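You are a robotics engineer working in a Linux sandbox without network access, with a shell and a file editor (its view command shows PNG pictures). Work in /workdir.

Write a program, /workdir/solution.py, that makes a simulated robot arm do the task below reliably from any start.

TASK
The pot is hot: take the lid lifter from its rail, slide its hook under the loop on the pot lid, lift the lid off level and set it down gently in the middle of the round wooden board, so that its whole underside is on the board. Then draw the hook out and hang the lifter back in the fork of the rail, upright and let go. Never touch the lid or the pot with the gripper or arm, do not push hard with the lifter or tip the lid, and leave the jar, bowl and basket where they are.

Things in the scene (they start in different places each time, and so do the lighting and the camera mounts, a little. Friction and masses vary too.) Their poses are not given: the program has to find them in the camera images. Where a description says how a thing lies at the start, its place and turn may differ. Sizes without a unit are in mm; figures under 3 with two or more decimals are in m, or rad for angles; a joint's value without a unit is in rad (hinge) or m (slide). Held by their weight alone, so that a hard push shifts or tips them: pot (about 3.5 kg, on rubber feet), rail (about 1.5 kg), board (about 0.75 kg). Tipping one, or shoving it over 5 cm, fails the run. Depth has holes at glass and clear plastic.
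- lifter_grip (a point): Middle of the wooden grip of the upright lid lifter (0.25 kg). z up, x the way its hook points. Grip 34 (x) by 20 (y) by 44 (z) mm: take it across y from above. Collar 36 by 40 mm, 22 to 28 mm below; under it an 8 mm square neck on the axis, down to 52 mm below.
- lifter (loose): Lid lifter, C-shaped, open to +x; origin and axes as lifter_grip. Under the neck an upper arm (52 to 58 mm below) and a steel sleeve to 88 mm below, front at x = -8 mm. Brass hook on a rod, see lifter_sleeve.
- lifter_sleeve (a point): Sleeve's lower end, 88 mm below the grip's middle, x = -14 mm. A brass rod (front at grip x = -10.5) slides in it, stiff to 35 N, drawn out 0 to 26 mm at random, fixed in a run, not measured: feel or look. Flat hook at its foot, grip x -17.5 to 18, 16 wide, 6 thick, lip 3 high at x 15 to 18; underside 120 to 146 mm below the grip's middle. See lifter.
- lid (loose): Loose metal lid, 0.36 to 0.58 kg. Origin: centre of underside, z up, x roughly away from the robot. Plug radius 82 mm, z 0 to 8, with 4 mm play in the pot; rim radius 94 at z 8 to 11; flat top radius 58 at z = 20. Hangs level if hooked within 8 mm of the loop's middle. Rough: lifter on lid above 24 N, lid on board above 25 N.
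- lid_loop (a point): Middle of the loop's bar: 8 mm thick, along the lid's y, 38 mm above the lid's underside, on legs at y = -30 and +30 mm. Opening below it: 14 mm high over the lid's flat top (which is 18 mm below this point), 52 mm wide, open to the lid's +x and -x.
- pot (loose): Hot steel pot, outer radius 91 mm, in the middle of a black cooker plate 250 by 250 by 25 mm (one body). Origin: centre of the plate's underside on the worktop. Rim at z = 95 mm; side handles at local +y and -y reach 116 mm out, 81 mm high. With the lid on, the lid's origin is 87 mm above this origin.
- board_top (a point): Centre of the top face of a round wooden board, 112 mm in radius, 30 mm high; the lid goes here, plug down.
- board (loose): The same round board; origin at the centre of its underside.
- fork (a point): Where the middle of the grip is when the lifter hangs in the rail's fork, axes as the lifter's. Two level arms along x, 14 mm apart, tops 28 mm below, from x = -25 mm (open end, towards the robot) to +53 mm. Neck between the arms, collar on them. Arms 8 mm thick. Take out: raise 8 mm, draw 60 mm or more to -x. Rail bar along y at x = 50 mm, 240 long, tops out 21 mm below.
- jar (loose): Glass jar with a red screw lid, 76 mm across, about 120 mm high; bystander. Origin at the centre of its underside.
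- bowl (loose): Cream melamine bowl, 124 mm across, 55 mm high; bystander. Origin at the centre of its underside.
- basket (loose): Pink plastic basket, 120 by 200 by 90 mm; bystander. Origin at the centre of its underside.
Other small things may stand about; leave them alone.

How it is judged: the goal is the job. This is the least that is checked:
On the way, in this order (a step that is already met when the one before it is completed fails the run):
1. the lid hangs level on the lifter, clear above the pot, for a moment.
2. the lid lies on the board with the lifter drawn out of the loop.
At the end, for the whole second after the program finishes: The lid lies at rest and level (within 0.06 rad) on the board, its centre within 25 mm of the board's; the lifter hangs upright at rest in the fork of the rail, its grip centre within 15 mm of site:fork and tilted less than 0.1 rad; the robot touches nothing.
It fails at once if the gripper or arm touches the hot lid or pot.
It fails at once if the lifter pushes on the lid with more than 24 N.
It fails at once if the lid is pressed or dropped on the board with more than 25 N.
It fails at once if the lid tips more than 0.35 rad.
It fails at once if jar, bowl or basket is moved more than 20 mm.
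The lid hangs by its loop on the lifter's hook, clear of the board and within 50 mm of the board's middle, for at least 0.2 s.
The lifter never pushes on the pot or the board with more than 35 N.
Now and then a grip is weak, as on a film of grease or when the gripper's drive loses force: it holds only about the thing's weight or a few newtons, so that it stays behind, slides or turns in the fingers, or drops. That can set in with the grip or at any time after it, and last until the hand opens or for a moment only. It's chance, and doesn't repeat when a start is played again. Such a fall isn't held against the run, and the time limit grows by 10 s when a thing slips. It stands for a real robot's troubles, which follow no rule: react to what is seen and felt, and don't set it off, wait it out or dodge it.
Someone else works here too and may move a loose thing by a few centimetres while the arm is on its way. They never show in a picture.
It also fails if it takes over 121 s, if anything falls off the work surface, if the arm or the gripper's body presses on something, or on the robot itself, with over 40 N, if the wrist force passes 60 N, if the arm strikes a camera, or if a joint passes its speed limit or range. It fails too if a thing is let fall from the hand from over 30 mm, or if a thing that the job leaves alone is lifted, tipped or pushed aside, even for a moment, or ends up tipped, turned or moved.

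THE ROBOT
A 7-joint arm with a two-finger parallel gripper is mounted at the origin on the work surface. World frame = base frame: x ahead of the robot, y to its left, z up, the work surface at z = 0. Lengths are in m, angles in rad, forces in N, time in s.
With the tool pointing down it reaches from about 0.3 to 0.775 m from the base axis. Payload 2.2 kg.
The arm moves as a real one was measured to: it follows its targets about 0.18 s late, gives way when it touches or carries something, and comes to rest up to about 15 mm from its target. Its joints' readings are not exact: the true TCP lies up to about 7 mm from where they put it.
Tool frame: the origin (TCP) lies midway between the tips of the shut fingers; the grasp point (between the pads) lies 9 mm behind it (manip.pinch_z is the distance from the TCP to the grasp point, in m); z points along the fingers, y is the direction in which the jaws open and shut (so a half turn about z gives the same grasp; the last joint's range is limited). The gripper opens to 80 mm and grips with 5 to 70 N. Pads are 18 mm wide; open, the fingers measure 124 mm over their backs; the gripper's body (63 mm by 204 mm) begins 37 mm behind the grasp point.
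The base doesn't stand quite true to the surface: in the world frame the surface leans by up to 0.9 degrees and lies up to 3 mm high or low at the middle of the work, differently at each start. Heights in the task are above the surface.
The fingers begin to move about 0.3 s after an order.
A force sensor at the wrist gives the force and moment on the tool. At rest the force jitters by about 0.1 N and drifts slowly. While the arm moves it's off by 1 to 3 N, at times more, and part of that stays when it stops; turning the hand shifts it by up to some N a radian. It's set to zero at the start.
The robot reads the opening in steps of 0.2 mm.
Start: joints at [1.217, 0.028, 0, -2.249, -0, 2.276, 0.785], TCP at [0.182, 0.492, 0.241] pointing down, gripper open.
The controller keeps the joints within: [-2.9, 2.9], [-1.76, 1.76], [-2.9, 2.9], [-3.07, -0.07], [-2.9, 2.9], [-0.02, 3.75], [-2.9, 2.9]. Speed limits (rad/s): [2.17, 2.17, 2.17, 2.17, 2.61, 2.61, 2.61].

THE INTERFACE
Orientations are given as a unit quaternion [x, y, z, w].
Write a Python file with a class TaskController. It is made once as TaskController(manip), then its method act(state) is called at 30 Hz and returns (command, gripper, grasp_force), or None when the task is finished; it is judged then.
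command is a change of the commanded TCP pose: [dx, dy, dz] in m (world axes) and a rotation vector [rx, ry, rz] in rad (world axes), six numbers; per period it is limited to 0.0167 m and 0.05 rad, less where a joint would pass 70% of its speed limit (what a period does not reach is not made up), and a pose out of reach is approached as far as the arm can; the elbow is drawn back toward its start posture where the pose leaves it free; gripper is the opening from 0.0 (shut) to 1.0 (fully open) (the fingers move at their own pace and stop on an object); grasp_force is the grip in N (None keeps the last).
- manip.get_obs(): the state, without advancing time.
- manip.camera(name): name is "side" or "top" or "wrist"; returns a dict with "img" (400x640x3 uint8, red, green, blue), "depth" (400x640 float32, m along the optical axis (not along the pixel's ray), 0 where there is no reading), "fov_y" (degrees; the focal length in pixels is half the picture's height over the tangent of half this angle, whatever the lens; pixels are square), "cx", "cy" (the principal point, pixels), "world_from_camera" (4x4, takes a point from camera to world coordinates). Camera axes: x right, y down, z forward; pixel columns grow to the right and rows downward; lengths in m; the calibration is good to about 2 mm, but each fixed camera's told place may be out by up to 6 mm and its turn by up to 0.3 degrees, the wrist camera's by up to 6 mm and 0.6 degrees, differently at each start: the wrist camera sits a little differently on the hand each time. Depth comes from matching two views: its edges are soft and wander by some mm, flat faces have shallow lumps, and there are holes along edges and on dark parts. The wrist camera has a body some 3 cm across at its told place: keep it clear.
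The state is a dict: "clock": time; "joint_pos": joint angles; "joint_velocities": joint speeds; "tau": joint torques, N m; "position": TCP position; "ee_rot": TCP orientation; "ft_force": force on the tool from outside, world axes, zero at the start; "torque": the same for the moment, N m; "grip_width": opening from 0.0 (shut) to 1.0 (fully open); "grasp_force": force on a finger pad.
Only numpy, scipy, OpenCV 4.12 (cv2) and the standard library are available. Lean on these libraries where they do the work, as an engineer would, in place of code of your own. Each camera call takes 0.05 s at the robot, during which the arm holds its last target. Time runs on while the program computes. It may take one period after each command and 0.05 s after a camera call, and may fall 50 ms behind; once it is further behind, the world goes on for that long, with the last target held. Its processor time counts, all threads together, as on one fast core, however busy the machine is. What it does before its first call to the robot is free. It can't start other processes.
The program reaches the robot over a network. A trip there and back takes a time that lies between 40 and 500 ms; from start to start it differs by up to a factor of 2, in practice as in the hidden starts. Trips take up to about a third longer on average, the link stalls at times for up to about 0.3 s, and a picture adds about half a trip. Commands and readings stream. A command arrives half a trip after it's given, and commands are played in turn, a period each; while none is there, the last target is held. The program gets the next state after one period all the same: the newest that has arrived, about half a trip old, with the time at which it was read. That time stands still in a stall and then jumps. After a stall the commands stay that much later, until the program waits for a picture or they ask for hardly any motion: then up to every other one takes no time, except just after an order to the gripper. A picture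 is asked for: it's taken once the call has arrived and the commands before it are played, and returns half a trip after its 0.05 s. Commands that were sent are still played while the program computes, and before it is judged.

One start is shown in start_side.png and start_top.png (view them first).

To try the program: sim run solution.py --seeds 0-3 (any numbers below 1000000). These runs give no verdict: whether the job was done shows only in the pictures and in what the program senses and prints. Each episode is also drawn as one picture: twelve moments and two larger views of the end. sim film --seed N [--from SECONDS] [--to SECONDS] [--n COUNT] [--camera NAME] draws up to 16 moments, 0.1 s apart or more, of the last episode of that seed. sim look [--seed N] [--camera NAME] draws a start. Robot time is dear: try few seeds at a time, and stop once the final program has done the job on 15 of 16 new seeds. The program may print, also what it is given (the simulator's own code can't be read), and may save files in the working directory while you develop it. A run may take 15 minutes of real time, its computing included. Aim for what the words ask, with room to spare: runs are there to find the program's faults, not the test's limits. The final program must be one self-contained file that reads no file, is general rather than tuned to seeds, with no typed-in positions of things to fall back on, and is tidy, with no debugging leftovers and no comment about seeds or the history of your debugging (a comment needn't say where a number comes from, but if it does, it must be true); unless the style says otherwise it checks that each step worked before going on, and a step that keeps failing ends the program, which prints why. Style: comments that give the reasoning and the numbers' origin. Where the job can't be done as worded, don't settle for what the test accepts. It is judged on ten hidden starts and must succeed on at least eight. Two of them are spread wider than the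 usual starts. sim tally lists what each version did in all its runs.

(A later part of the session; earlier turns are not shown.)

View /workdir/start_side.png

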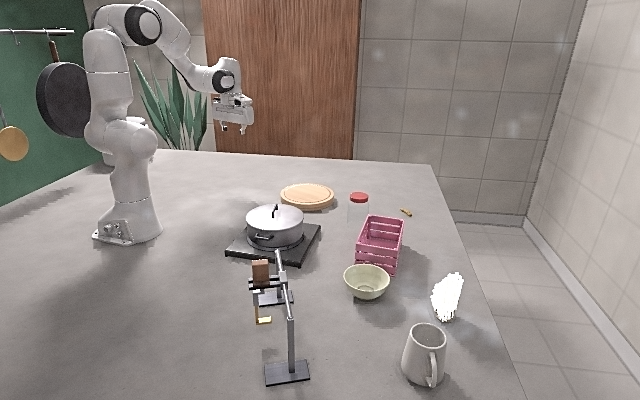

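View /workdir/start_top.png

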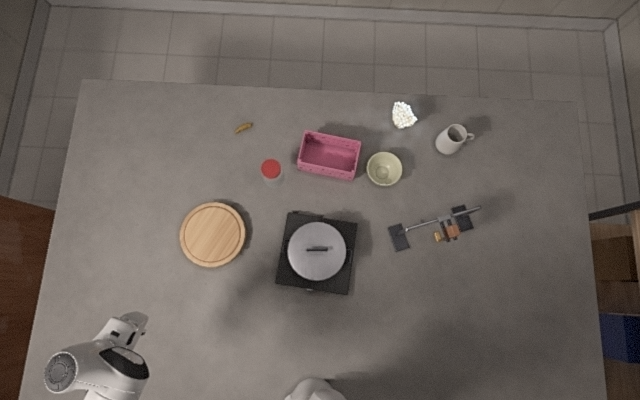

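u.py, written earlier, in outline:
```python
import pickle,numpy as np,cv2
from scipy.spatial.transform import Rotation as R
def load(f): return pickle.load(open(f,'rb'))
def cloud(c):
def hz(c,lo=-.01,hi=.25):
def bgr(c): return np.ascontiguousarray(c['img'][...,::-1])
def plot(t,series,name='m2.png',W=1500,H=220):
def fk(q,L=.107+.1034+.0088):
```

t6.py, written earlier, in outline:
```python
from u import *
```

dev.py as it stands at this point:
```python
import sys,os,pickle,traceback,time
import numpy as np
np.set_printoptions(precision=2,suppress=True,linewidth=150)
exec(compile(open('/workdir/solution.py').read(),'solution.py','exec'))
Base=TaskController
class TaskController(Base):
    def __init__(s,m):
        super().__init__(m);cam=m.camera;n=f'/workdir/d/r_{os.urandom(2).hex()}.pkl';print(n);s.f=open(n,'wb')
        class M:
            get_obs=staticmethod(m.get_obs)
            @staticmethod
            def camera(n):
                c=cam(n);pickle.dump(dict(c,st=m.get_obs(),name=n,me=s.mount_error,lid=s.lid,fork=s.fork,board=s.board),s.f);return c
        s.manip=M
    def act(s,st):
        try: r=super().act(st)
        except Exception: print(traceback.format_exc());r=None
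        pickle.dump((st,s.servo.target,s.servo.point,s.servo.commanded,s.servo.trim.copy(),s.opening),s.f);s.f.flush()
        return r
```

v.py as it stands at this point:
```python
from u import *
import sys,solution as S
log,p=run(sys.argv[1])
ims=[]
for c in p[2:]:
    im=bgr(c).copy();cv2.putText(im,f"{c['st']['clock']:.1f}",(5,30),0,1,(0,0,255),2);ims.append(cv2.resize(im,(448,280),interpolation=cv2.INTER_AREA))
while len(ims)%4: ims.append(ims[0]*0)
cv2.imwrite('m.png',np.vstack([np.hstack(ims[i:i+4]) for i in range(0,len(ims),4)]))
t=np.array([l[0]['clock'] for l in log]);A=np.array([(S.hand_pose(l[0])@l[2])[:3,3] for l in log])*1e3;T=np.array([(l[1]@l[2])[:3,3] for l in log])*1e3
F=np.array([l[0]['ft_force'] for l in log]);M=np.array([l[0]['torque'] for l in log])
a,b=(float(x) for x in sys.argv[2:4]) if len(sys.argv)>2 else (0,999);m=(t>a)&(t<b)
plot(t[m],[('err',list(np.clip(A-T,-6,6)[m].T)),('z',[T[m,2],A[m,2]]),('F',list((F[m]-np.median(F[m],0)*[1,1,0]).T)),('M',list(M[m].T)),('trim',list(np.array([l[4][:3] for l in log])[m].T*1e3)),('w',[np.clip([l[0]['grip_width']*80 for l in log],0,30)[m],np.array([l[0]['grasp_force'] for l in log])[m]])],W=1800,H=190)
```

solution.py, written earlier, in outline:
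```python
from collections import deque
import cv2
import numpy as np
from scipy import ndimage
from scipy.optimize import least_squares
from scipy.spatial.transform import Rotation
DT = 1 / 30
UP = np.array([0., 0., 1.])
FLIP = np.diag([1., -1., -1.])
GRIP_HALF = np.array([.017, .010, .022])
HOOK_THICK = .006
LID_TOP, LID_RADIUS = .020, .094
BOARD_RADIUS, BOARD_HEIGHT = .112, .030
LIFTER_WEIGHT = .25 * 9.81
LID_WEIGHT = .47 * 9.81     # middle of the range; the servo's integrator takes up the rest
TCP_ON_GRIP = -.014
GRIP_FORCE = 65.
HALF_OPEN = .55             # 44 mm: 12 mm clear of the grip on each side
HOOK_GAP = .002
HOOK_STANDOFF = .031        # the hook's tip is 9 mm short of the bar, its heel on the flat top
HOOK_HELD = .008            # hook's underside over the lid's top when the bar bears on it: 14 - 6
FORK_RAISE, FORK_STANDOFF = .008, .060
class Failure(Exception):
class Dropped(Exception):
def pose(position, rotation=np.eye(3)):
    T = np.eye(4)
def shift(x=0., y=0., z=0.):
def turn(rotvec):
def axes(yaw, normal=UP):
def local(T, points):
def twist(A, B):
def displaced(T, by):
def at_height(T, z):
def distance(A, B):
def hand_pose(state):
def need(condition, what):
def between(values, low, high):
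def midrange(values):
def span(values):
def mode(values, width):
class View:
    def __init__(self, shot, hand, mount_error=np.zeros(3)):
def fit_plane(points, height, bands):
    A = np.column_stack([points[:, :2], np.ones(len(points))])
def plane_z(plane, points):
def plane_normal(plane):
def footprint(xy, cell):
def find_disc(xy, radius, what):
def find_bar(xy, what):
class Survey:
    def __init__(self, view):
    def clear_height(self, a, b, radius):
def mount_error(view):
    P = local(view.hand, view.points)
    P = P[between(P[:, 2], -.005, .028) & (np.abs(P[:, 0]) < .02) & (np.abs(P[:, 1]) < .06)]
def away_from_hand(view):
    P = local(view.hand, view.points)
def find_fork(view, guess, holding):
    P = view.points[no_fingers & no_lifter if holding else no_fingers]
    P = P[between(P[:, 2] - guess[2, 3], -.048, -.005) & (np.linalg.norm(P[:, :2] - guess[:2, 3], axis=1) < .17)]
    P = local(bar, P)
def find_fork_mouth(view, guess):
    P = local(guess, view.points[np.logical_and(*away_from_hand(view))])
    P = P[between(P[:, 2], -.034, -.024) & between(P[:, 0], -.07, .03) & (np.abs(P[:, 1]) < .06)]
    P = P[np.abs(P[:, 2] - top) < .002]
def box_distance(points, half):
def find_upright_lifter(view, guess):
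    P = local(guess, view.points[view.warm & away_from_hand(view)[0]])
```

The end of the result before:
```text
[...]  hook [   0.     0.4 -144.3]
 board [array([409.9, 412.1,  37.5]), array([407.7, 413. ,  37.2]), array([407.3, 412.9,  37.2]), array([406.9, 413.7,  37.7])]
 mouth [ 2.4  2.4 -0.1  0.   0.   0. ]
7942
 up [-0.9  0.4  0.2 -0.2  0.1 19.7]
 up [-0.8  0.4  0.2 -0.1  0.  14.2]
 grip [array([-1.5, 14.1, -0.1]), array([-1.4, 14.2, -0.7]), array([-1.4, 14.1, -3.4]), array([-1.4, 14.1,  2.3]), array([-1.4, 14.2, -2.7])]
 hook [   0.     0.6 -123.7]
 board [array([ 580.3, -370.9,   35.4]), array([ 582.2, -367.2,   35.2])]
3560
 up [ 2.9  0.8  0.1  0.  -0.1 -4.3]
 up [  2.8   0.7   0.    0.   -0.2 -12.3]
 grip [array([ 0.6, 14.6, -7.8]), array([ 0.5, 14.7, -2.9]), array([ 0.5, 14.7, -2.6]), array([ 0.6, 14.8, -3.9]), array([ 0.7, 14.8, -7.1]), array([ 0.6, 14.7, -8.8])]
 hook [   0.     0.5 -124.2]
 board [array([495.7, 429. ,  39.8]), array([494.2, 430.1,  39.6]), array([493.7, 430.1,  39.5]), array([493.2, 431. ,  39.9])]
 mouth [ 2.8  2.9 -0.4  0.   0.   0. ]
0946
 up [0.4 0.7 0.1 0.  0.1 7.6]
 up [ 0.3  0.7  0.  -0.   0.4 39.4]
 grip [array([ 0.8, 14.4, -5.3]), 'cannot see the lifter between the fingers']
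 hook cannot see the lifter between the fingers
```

```bash
cd /workdir; cat > t10.py <<'E'
from u import run
from solution import *
from t6 import scat
log,p=run('0946');V=lambda i:View(p[i],hand_pose(p[i]['st']),p[i]['me'])
o=[]
for i in (4,5):
    v=V(i);P=local(v.hand,v.points);m=abs(P[:,1])<.006;o.append(scat([P[m&v.warm],P[m&~v.warm]],[(-40,60),(-10,10),(-50,60)],5))
    try:print(find_held_grip(v))
    except Failure as e:print(e)
cv2.imwrite('m.png',np.hstack(o))
E
python3 t10.py
```

View /workdir/m.png

```text
[[ 1.     -0.     -0.0053  0.0008]
 [ 0.      1.     -0.      0.    ]
 [ 0.0053  0.      1.      0.0144]
 [ 0.      0.      0.      1.    ]]
[[ 1.     -0.     -0.0031  0.0005]
 [ 0.      1.     -0.      0.    ]
 [ 0.0031  0.      1.      0.0056]
 [ 0.      0.      0.      1.    ]]
```

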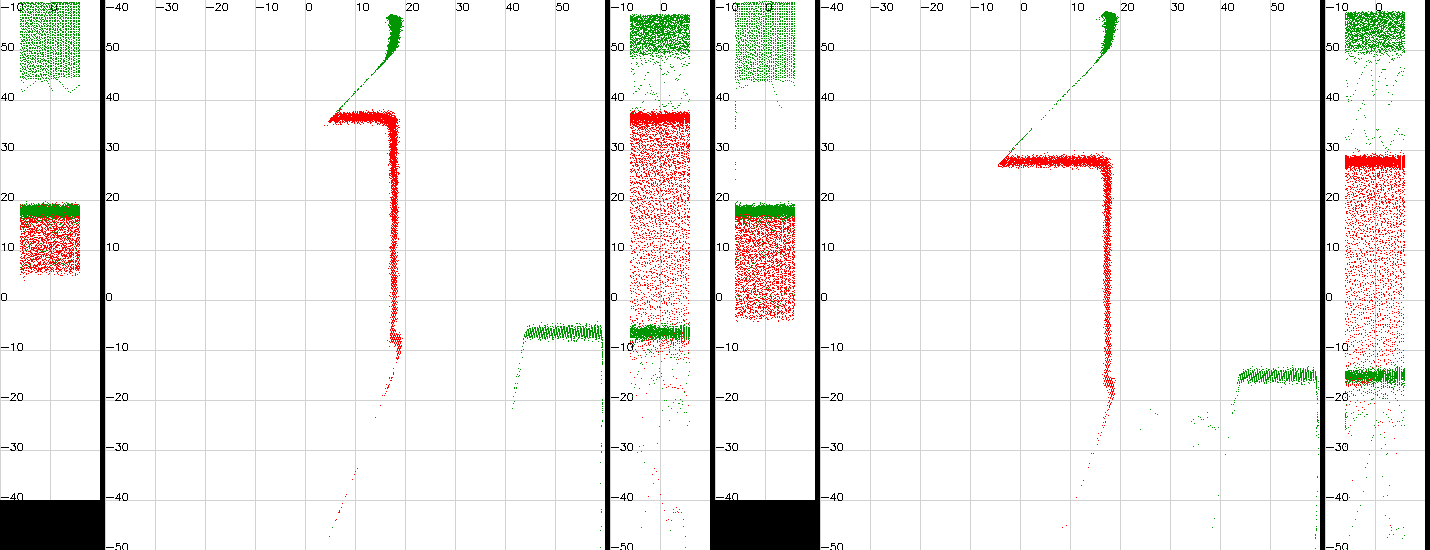

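```bash
cd /workdir; time sim run dev.py --seeds 6-13 | grep -v drawn
```

```text
seed 6: ran (62.59 s, 0.06 s of it while the program computed)
  peaks (forces smoothed over 0.04 s; joint_speed as a share of its limit): {'wrist_N': 7.54, 'joint_speed': 0.33}
  printed:
    /workdir/d/r_8e73.pkl
      15.5 s  lifter taken, its hook 124 mm below the grip
      29.0 s  lid on the hook: 4.5 N, 0.01 rad from level
      40.1 s  lid on the board, 0.5 mm from its middle
      43.6 s  hook out, the lid 0.5 mm from the board's middle
      61.2 s  lifter hung up, 2.7 mm from its place
      61.2 s  finished
seed 7: ran (62.11 s, 0.18 s of it while the program computed)
  peaks (forces smoothed over 0.04 s; joint_speed as a share of its limit): {'wrist_N': 8.09, 'joint_speed': 0.42}
  printed:
    /workdir/d/r_c6a6.pkl
      16.3 s  lifter taken, its hook 124 mm below the grip
      28.4 s  lid on the hook: 4.8 N, 0.03 rad from level
      39.4 s  lid on the board, 0.5 mm from its middle
      43.7 s  hook out, the lid 0.6 mm from the board's middle
      60.7 s  lifter hung up, 2.5 mm from its place
      60.7 s  finished
seed 8: stopped at 83.19 s: the program stopped with an error, or used up its computing time (83.19 s, 0.07 s of it while the program computed)
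  peaks (forces smoothed over 0.04 s; joint_speed as a share of its limit): {'wrist_N': 6.79, 'joint_speed': 0.29}; upsets: ['board was moved 16 mm at 55.7 s']
  printed:
    Traceback (most recent call last):
      File "/workdir/dev.py", line 18, in act
        pickle.dump((st,s.servo.target,s.servo.point,s.servo.commanded,s.servo.trim.copy(),s.opening),s.f);s.f.flush()
                                                                                                           ~~~~~~~~~^^
    OSError: [Errno 27] File too large
    /workdir/d/r_bab0.pkl
      14.5 s  take_lifter: the lifter stayed behind in the fork; trying again
      31.6 s  lifter taken, its hook 141 mm below the grip
      45.9 s  lid on the hook: 4.0 N, 0.02 rad from level
      58.4 s  set_lid_down: the lid does not rest in the middle of the board: [-10. -13.   0.] mm off; trying again
      65.3 s  lid on the board, 1.1 mm from its middle
      70.7 s  hook out, the lid 1.2 mm from the board's middle
    Exception ignored in: <_io.BufferedWriter name='/workdir/d/r_bab0.pkl'>
    OSError: [Errno 27] File too large
seed 9: stopped at 81.96 s: the program stopped with an error, or used up its computing time (81.96 s, 0.05 s of it while the program computed)
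  peaks (forces smoothed over 0.04 s; joint_speed as a share of its limit): {'wrist_N': 6.97, 'joint_speed': 0.27}; upsets: ['board was moved 22 mm at 57.7 s']
  printed:
    Traceback (most recent call last):
      File "/workdir/dev.py", line 18, in act
        pickle.dump((st,s.servo.target,s.servo.point,s.servo.commanded,s.servo.trim.copy(),s.opening),s.f);s.f.flush()
                                                                                                           ~~~~~~~~~^^
    OSError: [Errno 27] File too large
    /workdir/d/r_e400.pkl
      14.1 s  take_lifter: the lifter stayed behind in the fork; trying again
      33.9 s  lifter taken, its hook 140 mm below the grip
      48.4 s  lid on the hook: 4.3 N, 0.00 rad from level
      60.6 s  set_lid_down: the lid does not rest in the middle of the board: [19. 12. -0.] mm off; trying again
      67.0 s  lid on the board, 0.8 mm from its middle
      70.7 s  hook out, the lid 0.7 mm from the board's middle
    Exception ignored in: <_io.BufferedWriter name='/workdir/d/r_e400.pkl'>
    OSError: [Errno 27] File too large
seed 10: ran (63.43 s, 0.15 s of it while the program computed)
  peaks (forces smoothed over 0.04 s; joint_speed as a share of its limit): {'wrist_N': 7.1, 'joint_speed': 0.28}
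  printed:
    /workdir/d/r_2c4d.pkl
      15.6 s  lifter taken, its hook 123 mm below the grip
      28.3 s  lid on the hook: 3.7 N, 0.02 rad from level
      40.0 s  lid on the board, 0.3 mm from its middle
      43.6 s  hook out, the lid 0.6 mm from the board's middle
      62.0 s  lifter hung up, 2.6 mm from its place
      62.0 s  finished
seed 11: ran (71.81 s)
  peaks (forces smoothed over 0.04 s; joint_speed as a share of its limit): {'wrist_N': 7.49, 'joint_speed': 0.38}
  printed:
    /workdir/d/r_4333.pkl
      15.1 s  lifter taken, its hook 126 mm below the grip
      29.3 s  lift_lid: the lifter slid in the fingers; trying again
      29.6 s  the lifter has slipped: standing it on the lid to take it afresh
      38.1 s  lid on the hook: 4.4 N, 0.03 rad from level
      49.5 s  lid on the board, 0.6 mm from its middle
      52.6 s  hook out, the lid 0.7 mm from the board's middle
      70.4 s  lifter hung up, 2.1 mm from its place
      70.4 s  finished
seed 12: ran (77.08 s)
  peaks (forces smoothed over 0.04 s; joint_speed as a share of its limit): {'wrist_N': 6.84, 'joint_speed': 0.32}
  printed:
    /workdir/d/r_0813.pkl
      15.3 s  take_lifter: the lifter stayed behind in the fork; trying again
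      32.0 s  lifter taken, its hook 145 mm below the grip
      44.7 s  lid on the hook: 3.9 N, 0.01 rad from level
      55.2 s  lid on the board, 0.5 mm from its middle
      58.5 s  hook out, the lid 0.6 mm from the board's middle
      75.7 s  lifter hung up, 2.9 mm from its place
      75.7 s  finished
seed 13: ran (78.96 s, 0.05 s of it while the program computed)
  peaks (forces smoothed over 0.04 s; joint_speed as a share of its limit): {'wrist_N': 7.76, 'joint_speed': 0.32}; upsets: ['board was moved 32 mm at 48.0 s']
  printed:
    /workdir/d/r_58a1.pkl
      17.1 s  lifter taken, its hook 139 mm below the grip
      32.4 s  lift_lid: the lifter slid in the fingers; trying again
      32.8 s  the lifter has slipped: standing it on the lid to take it afresh
      42.0 s  lid on the hook: 5.1 N, 0.01 rad from level
      55.5 s  lid on the board, 0.5 mm from its middle
      60.0 s  hook out, the lid 0.8 mm from the board's middle
      77.5 s  lifter hung up, 2.8 mm from its place
      77.5 s  finished
8 run

real	8m34.451s
user	0m0.057s
sys	0m0.036s
```

```bash
cd /workdir; cat > t11.py <<'E'
from u import run,plot
import sys
from solution import *
np.set_printoptions(precision=1,suppress=True,linewidth=170)
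for n in sys.argv[1:]:
    log,p=run(n);print(n)
    for c in p[2:]:
        try: g=twist(find_held_grip(View(c,hand_pose(c['st']),c['me'])),np.eye(4))[[0,2,4]]*1e3
        except Failure: continue
        print(f"  {c['st']['clock']:.1f}",g,f"gf {c['st']['grasp_force']:.0f} Fz {c['st']['ft_force'][2]:.1f}",end=';')
    t=np.array([l[0]['clock'] for l in log]);gf=np.array([l[0]['grasp_force'] for l in log]);op=np.array([l[5] for l in log])
    k=np.nonzero(np.diff((gf>32)*1))[0];print('\n  force edges',t[k],op[k])
E
OMP_NUM_THREADS=1 python3 t11.py bab0 e400 4333 0813 58a1; python3 v.py 4333 23 42; cp m2.png m3.png; python3 v.py bab0 45 72; ls -la d/r_bab0.pkl
```

View /workdir/m3.png

View /workdir/m2.png

```text
bab0
  8.6 [ -2.5 -35.9  -3.7] gf 0 Fz -0.2;  10.9 [-3.3 13.7 -2.9] gf 0 Fz 0.1;  12.6 [-3.5 13.8  1.5] gf 32 Fz 1.2;  14.5 [ -3.5  12.8 -31.4] gf 32 Fz -2.9;  15.0 [ -3.4  12.8 -34.7] gf 32 Fz -2.9;  22.7 [ -1.9 -36.1  -2.1] gf 0 Fz -0.1;  25.0 [-2.4 14.  -2.6] gf 0 Fz 0.1;  26.7 [-2.7 13.9  0.2] gf 65 Fz -0.1;  28.5 [-2.6 13.9 -5.8] gf 65 Fz -2.5;  31.1 [-2.6 13.9 -4.1] gf 65 Fz -2.7;  31.6 [-2.6 14.  -2.1] gf 65 Fz -2.8;  35.6 [-2.6 14.1 -2.7] gf 65 Fz -2.4;  37.9 [-2.6 13.8 -4.6] gf 65 Fz -2.7;  40.3 [-2.6 13.9 -2.5] gf 65 Fz -2.7;  40.8 [-2.6 14.  -4.1] gf 65 Fz -2.6;  43.5 [-2.6 13.9 -4. ] gf 65 Fz -2.7;  45.9 [-2.6 13.9 -3.3] gf 65 Fz -6.5;  50.4 [-2.6 13.9 -5.5] gf 65 Fz -6.3;  54.0 [-2.5 13.9 -4.9] gf 65 Fz -6.4;  54.5 [-2.6 13.9 -5.1] gf 65 Fz -6.3;  57.9 [-2.7 13.9 -3.9] gf 65 Fz -2.7;  58.4 [-2.6 13.9 -2.2] gf 65 Fz -2.9;  60.3 [-2.6 13.9 -4.1] gf 65 Fz -6.3;  60.8 [-2.6 13.8 -4.4] gf 65 Fz -6.3;  64.8 [-2.7 13.6 -1.4] gf 65 Fz -2.3;  65.3 [-2.6 13.9 -3.8] gf 65 Fz -2.3;  65.8 [-2.6 13.8 -5.8] gf 65 Fz -2.3;  70.2 [-2.5 13.9  1.8] gf 65 Fz -2.6;  70.7 [-2.7 13.9 -9. ] gf 65 Fz -2.8;  76.2 [-2.7 13.9 -2.1] gf 65 Fz -2.2;  79.5 [-2.4 14.1 -3.5] gf 65 Fz -2.6;  79.9 [-2.7 13.9 -3.2] gf 65 Fz -2.7;
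  force edges [11.8 17.2 25.9] [0.  0.6 0. ]
e400
  6.6 [ -2.8 -33.4  -2.3] gf 0 Fz -0.2;  8.9 [-2.3 15.  -2.9] gf 0 Fz -0.4;  10.6 [-2.2 15.1 -3.8] gf 8 Fz 0.5;  14.1 [-3.3  6.4  3.9] gf 8 Fz 0.4;  14.6 [-3.3  6.5  0.7] gf 8 Fz 0.2;  24.3 [ -1.9 -35.8  -0.1] gf 0 Fz -0.4;  26.6 [-2.6 13.7  0.3] gf 0 Fz -0.3;  28.2 [-2.6 13.7 -0.6] gf 65 Fz -0.5;  30.9 [-2.6 13.7 -4.9] gf 65 Fz -2.6;  33.4 [-2.5 13.8 -2.9] gf 65 Fz -2.9;  33.9 [-2.6 13.7 -2.4] gf 65 Fz -2.8;  38.7 [-2.6 13.6 -3.2] gf 65 Fz -3.1;  40.6 [-2.4 13.7 -3.4] gf 65 Fz -2.5;  42.9 [-2.6 13.7 -2.6] gf 65 Fz -2.6;  43.4 [-2.6 13.7 -3.7] gf 65 Fz -2.7;  45.9 [-2.6 13.7 -6. ] gf 65 Fz -2.4;  48.4 [-2.6 13.8 -2.1] gf 65 Fz -6.8;  52.8 [-2.5 13.7 -4. ] gf 65 Fz -6.9;  56.4 [-2.6 13.8 -3.7] gf 65 Fz -6.7;  56.9 [-2.6 13.6 -2.8] gf 65 Fz -6.9;  60.2 [-2.6 13.7 -4.6] gf 65 Fz -2.7;  60.6 [-2.6 13.7 -5.8] gf 65 Fz -2.7;  62.8 [-2.8 13.9 -4.5] gf 65 Fz -6.8;  63.2 [-2.6 13.7 -4.9] gf 65 Fz -6.7;  66.6 [-2.6 13.7 -4.5] gf 65 Fz -2.7;  67.0 [-2.6 13.7 -3.1] gf 65 Fz -2.9;  67.5 [-2.6 13.7 -7.2] gf 65 Fz -2.8;  70.2 [-2.6 13.7 -5.6] gf 65 Fz -2.8;  70.7 [-2.6 13.8 -3.8] gf 65 Fz -2.8;  76.5 [-2.8 13.9 -2.7] gf 65 Fz -2.7;  79.7 [-2.5 13.9 -4.5] gf 65 Fz -2.7;  80.2 [-2.6 13.7 -7.1] gf 65 Fz -2.6;
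  force edges [ 9.8 10.  27.4] [0. 0. 0.]
4333
  7.8 [ -2.3 -34.7   2. ] gf 0 Fz 0.4;  9.7 [-3.1 14.3  1.8] gf 0 Fz 0.4;  11.1 [-3.  14.4  1.8] gf 65 Fz 2.3;  12.6 [-3.  14.5 -4.8] gf 49 Fz -2.4;  14.8 [-3.  14.1  0.2] gf 47 Fz -1.9;  15.1 [-3.  14.1  1.8] gf 47 Fz -1.7;  18.9 [-3.  14.1 -1.5] gf 47 Fz -2.0;  20.7 [-3.1 14.2  0.1] gf 47 Fz -2.4;  22.8 [-3.  14.1 -3. ] gf 47 Fz -2.2;  23.1 [-3.1 14.2  1.2] gf 47 Fz -2.0;  25.3 [-3.  14.2 -1.7] gf 47 Fz -2.8;  27.5 [ -3.3   5.4 -22.2] gf 47 Fz -4.6;  29.6 [ -3.4   5.1 -18.6] gf 47 Fz -1.9;  29.9 [ -3.3   5.4 -20.5] gf 47 Fz -1.8;  34.5 [-0.2 15.  -5.5] gf 65 Fz 0.2;  35.9 [-0.2 14.9 -4.4] gf 65 Fz -2.4;  38.1 [-0.3 14.9 -1.4] gf 65 Fz -6.8;  42.7 [ 0.4 15.  -9.5] gf 65 Fz -6.7;  45.9 [-0.3 15.  -1.6] gf 65 Fz -6.9;  46.2 [-0.2 14.9 -1.8] gf 65 Fz -7.0;  49.2 [-0.3 14.9 -2.8] gf 65 Fz -1.8;  49.5 [-0.3 14.9 -7.7] gf 65 Fz -1.9;  49.8 [-0.3 14.9 -5.7] gf 65 Fz -1.9;  52.4 [-0.2 15.  -5.6] gf 65 Fz -2.4;  52.6 [-0.2 14.9 -5. ] gf 65 Fz -2.6;  58.3 [-0.3 15.  -6. ] gf 65 Fz -2.3;  62.0 [-0.1 15.  -5.5] gf 65 Fz -2.0;  62.3 [-0.2 14.9 -6.9] gf 65 Fz -1.9;  70.4 [ -0.2 -41.6  -2. ] gf 0 Fz 0.3;
  force edges [10.5 31.8 33.9 68.4] [0.  0.6 0.  0.6]
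0813
  8.3 [ -0.4 -35.1  -5.9] gf 0 Fz 0.0;  10.3 [-0.6 14.4 -5.8] gf 0 Fz -0.1;  11.7 [-0.7 14.8 -7.2] gf 13 Fz -0.7;  15.3 [-1.2  5.6 -7.4] gf 13 Fz 0.9;  15.7 [-1.2  5.8 -6.9] gf 13 Fz 1.1;  24.2 [ -1.7 -34.5  -7.9] gf 0 Fz -0.1;  26.3 [-0.9 14.4 -6.2] gf 0 Fz 0.4;  27.7 [-0.9 14.5 -6.6] gf 65 Fz -0.0;  29.2 [-1.  14.5 -2.9] gf 65 Fz -2.2;  31.6 [-0.9 14.4 -6.7] gf 65 Fz -2.5;  32.0 [-0.9 14.4 -4. ] gf 65 Fz -2.3;  36.0 [-2.9 14.2 -4.9] gf 65 Fz -2.4;  37.7 [-0.9 14.4 -5.7] gf 65 Fz -2.1;  39.8 [-0.9 14.5 -4.3] gf 65 Fz -2.1;  40.2 [-1.  14.5 -3.3] gf 65 Fz -2.1;  42.5 [-0.9 14.4 -9.2] gf 65 Fz -2.4;  44.7 [-1.  14.5 -3.1] gf 65 Fz -6.5;  48.4 [-0.9 14.6 -5.9] gf 65 Fz -6.2;  51.6 [-0.9 14.3 -8. ] gf 65 Fz -6.2;  51.9 [-1.  14.4 -6.7] gf 65 Fz -6.1;  54.9 [-1.  14.5 -3. ] gf 65 Fz -2.4;  55.2 [-1.  14.4 -4.9] gf 65 Fz -2.6;  55.5 [-1.  14.5 -2.3] gf 65 Fz -2.6;  58.1 [-1.  14.5 -3.7] gf 65 Fz -2.6;  58.5 [-1.  14.4 -8.1] gf 65 Fz -2.3;  63.8 [-1.  14.6 -3.5] gf 65 Fz -1.9;  66.8 [-0.9 14.5 -4.5] gf 65 Fz -2.4;  67.1 [-1.  14.4 -5.4] gf 65 Fz -2.3;  75.7 [ -1.6 -40.8  -5.6] gf 0 Fz -0.1;
  force edges [11.1 11.3 27.1 73.6] [0.  0.  0.  0.6]
58a1
  9.0 [ -1.8 -35.9  -1.3] gf 0 Fz 0.1;  11.2 [-2.  14.1 -3.2] gf 0 Fz -0.0;  12.7 [-2.2 14.5 -5.4] gf 65 Fz -0.8;  14.3 [-2.2 14.5 -5.2] gf 55 Fz -2.7;  16.7 [-2.2 14.5 -4.1] gf 55 Fz -2.5;  17.1 [-2.2 14.5 -5.7] gf 55 Fz -2.4;  21.1 [-2.3 14.5 -3.1] gf 55 Fz -2.5;  23.4 [-2.2 14.5 -4.8] gf 55 Fz -2.4;  25.6 [-2.2 14.5 -5.9] gf 55 Fz -2.3;  25.9 [-2.2 14.5 -3.6] gf 55 Fz -2.1;  28.4 [-2.2 14.5 -6.8] gf 55 Fz -2.1;  30.6 [ -2.1   6.2 -16.1] gf 55 Fz -5.4;  32.8 [ -2.3   5.9 -18.5] gf 55 Fz -2.2;  33.2 [ -2.2   6.2 -19.5] gf 55 Fz -2.3;  37.9 [-1.5 14.6 -5.3] gf 15 Fz -0.3;  39.7 [-1.5 14.6 -2.6] gf 65 Fz -2.4;  42.0 [-1.5 14.5 -7.6] gf 65 Fz -7.1;  46.2 [-1.8 14.6 -3.9] gf 65 Fz -6.9;  49.4 [-1.3 14.6 -4.3] gf 65 Fz -7.3;  49.8 [-1.6 14.6 -6.1] gf 65 Fz -7.3;  51.7 [-1.6 14.7 -6.8] gf 65 Fz -7.5;  52.1 [ -1.4  14.5 -10.1] gf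 65 Fz -7.6;  55.1 [-1.5 14.6 -2. ] gf 65 Fz -2.5;  55.5 [-1.5 14.6 -1.7] gf 65 Fz -2.4;  55.9 [-1.4 14.6 -6.5] gf 65 Fz -2.4;  59.6 [-1.5 14.6 -2.8] gf 65 Fz -2.3;  60.0 [-1.4 14.5 -7.8] gf 65 Fz -2.3;  65.7 [-1.5 14.7 -4.6] gf 65 Fz -1.6;  68.7 [-1.5 14.7 -5.1] gf 65 Fz -2.3;  69.1 [-1.6 14.6 -5.5] gf 65 Fz -2.6;  77.5 [ -1.3 -41.5  -6.1] gf 0 Fz -0.2;
  force edges [11.9 35.1 37.2 37.5 38.1 75.4] [0.  0.6 0.  0.  0.  0.6]
-rw-r--r-- 1 agent agent 67108864 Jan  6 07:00 d/r_bab0.pkl
```

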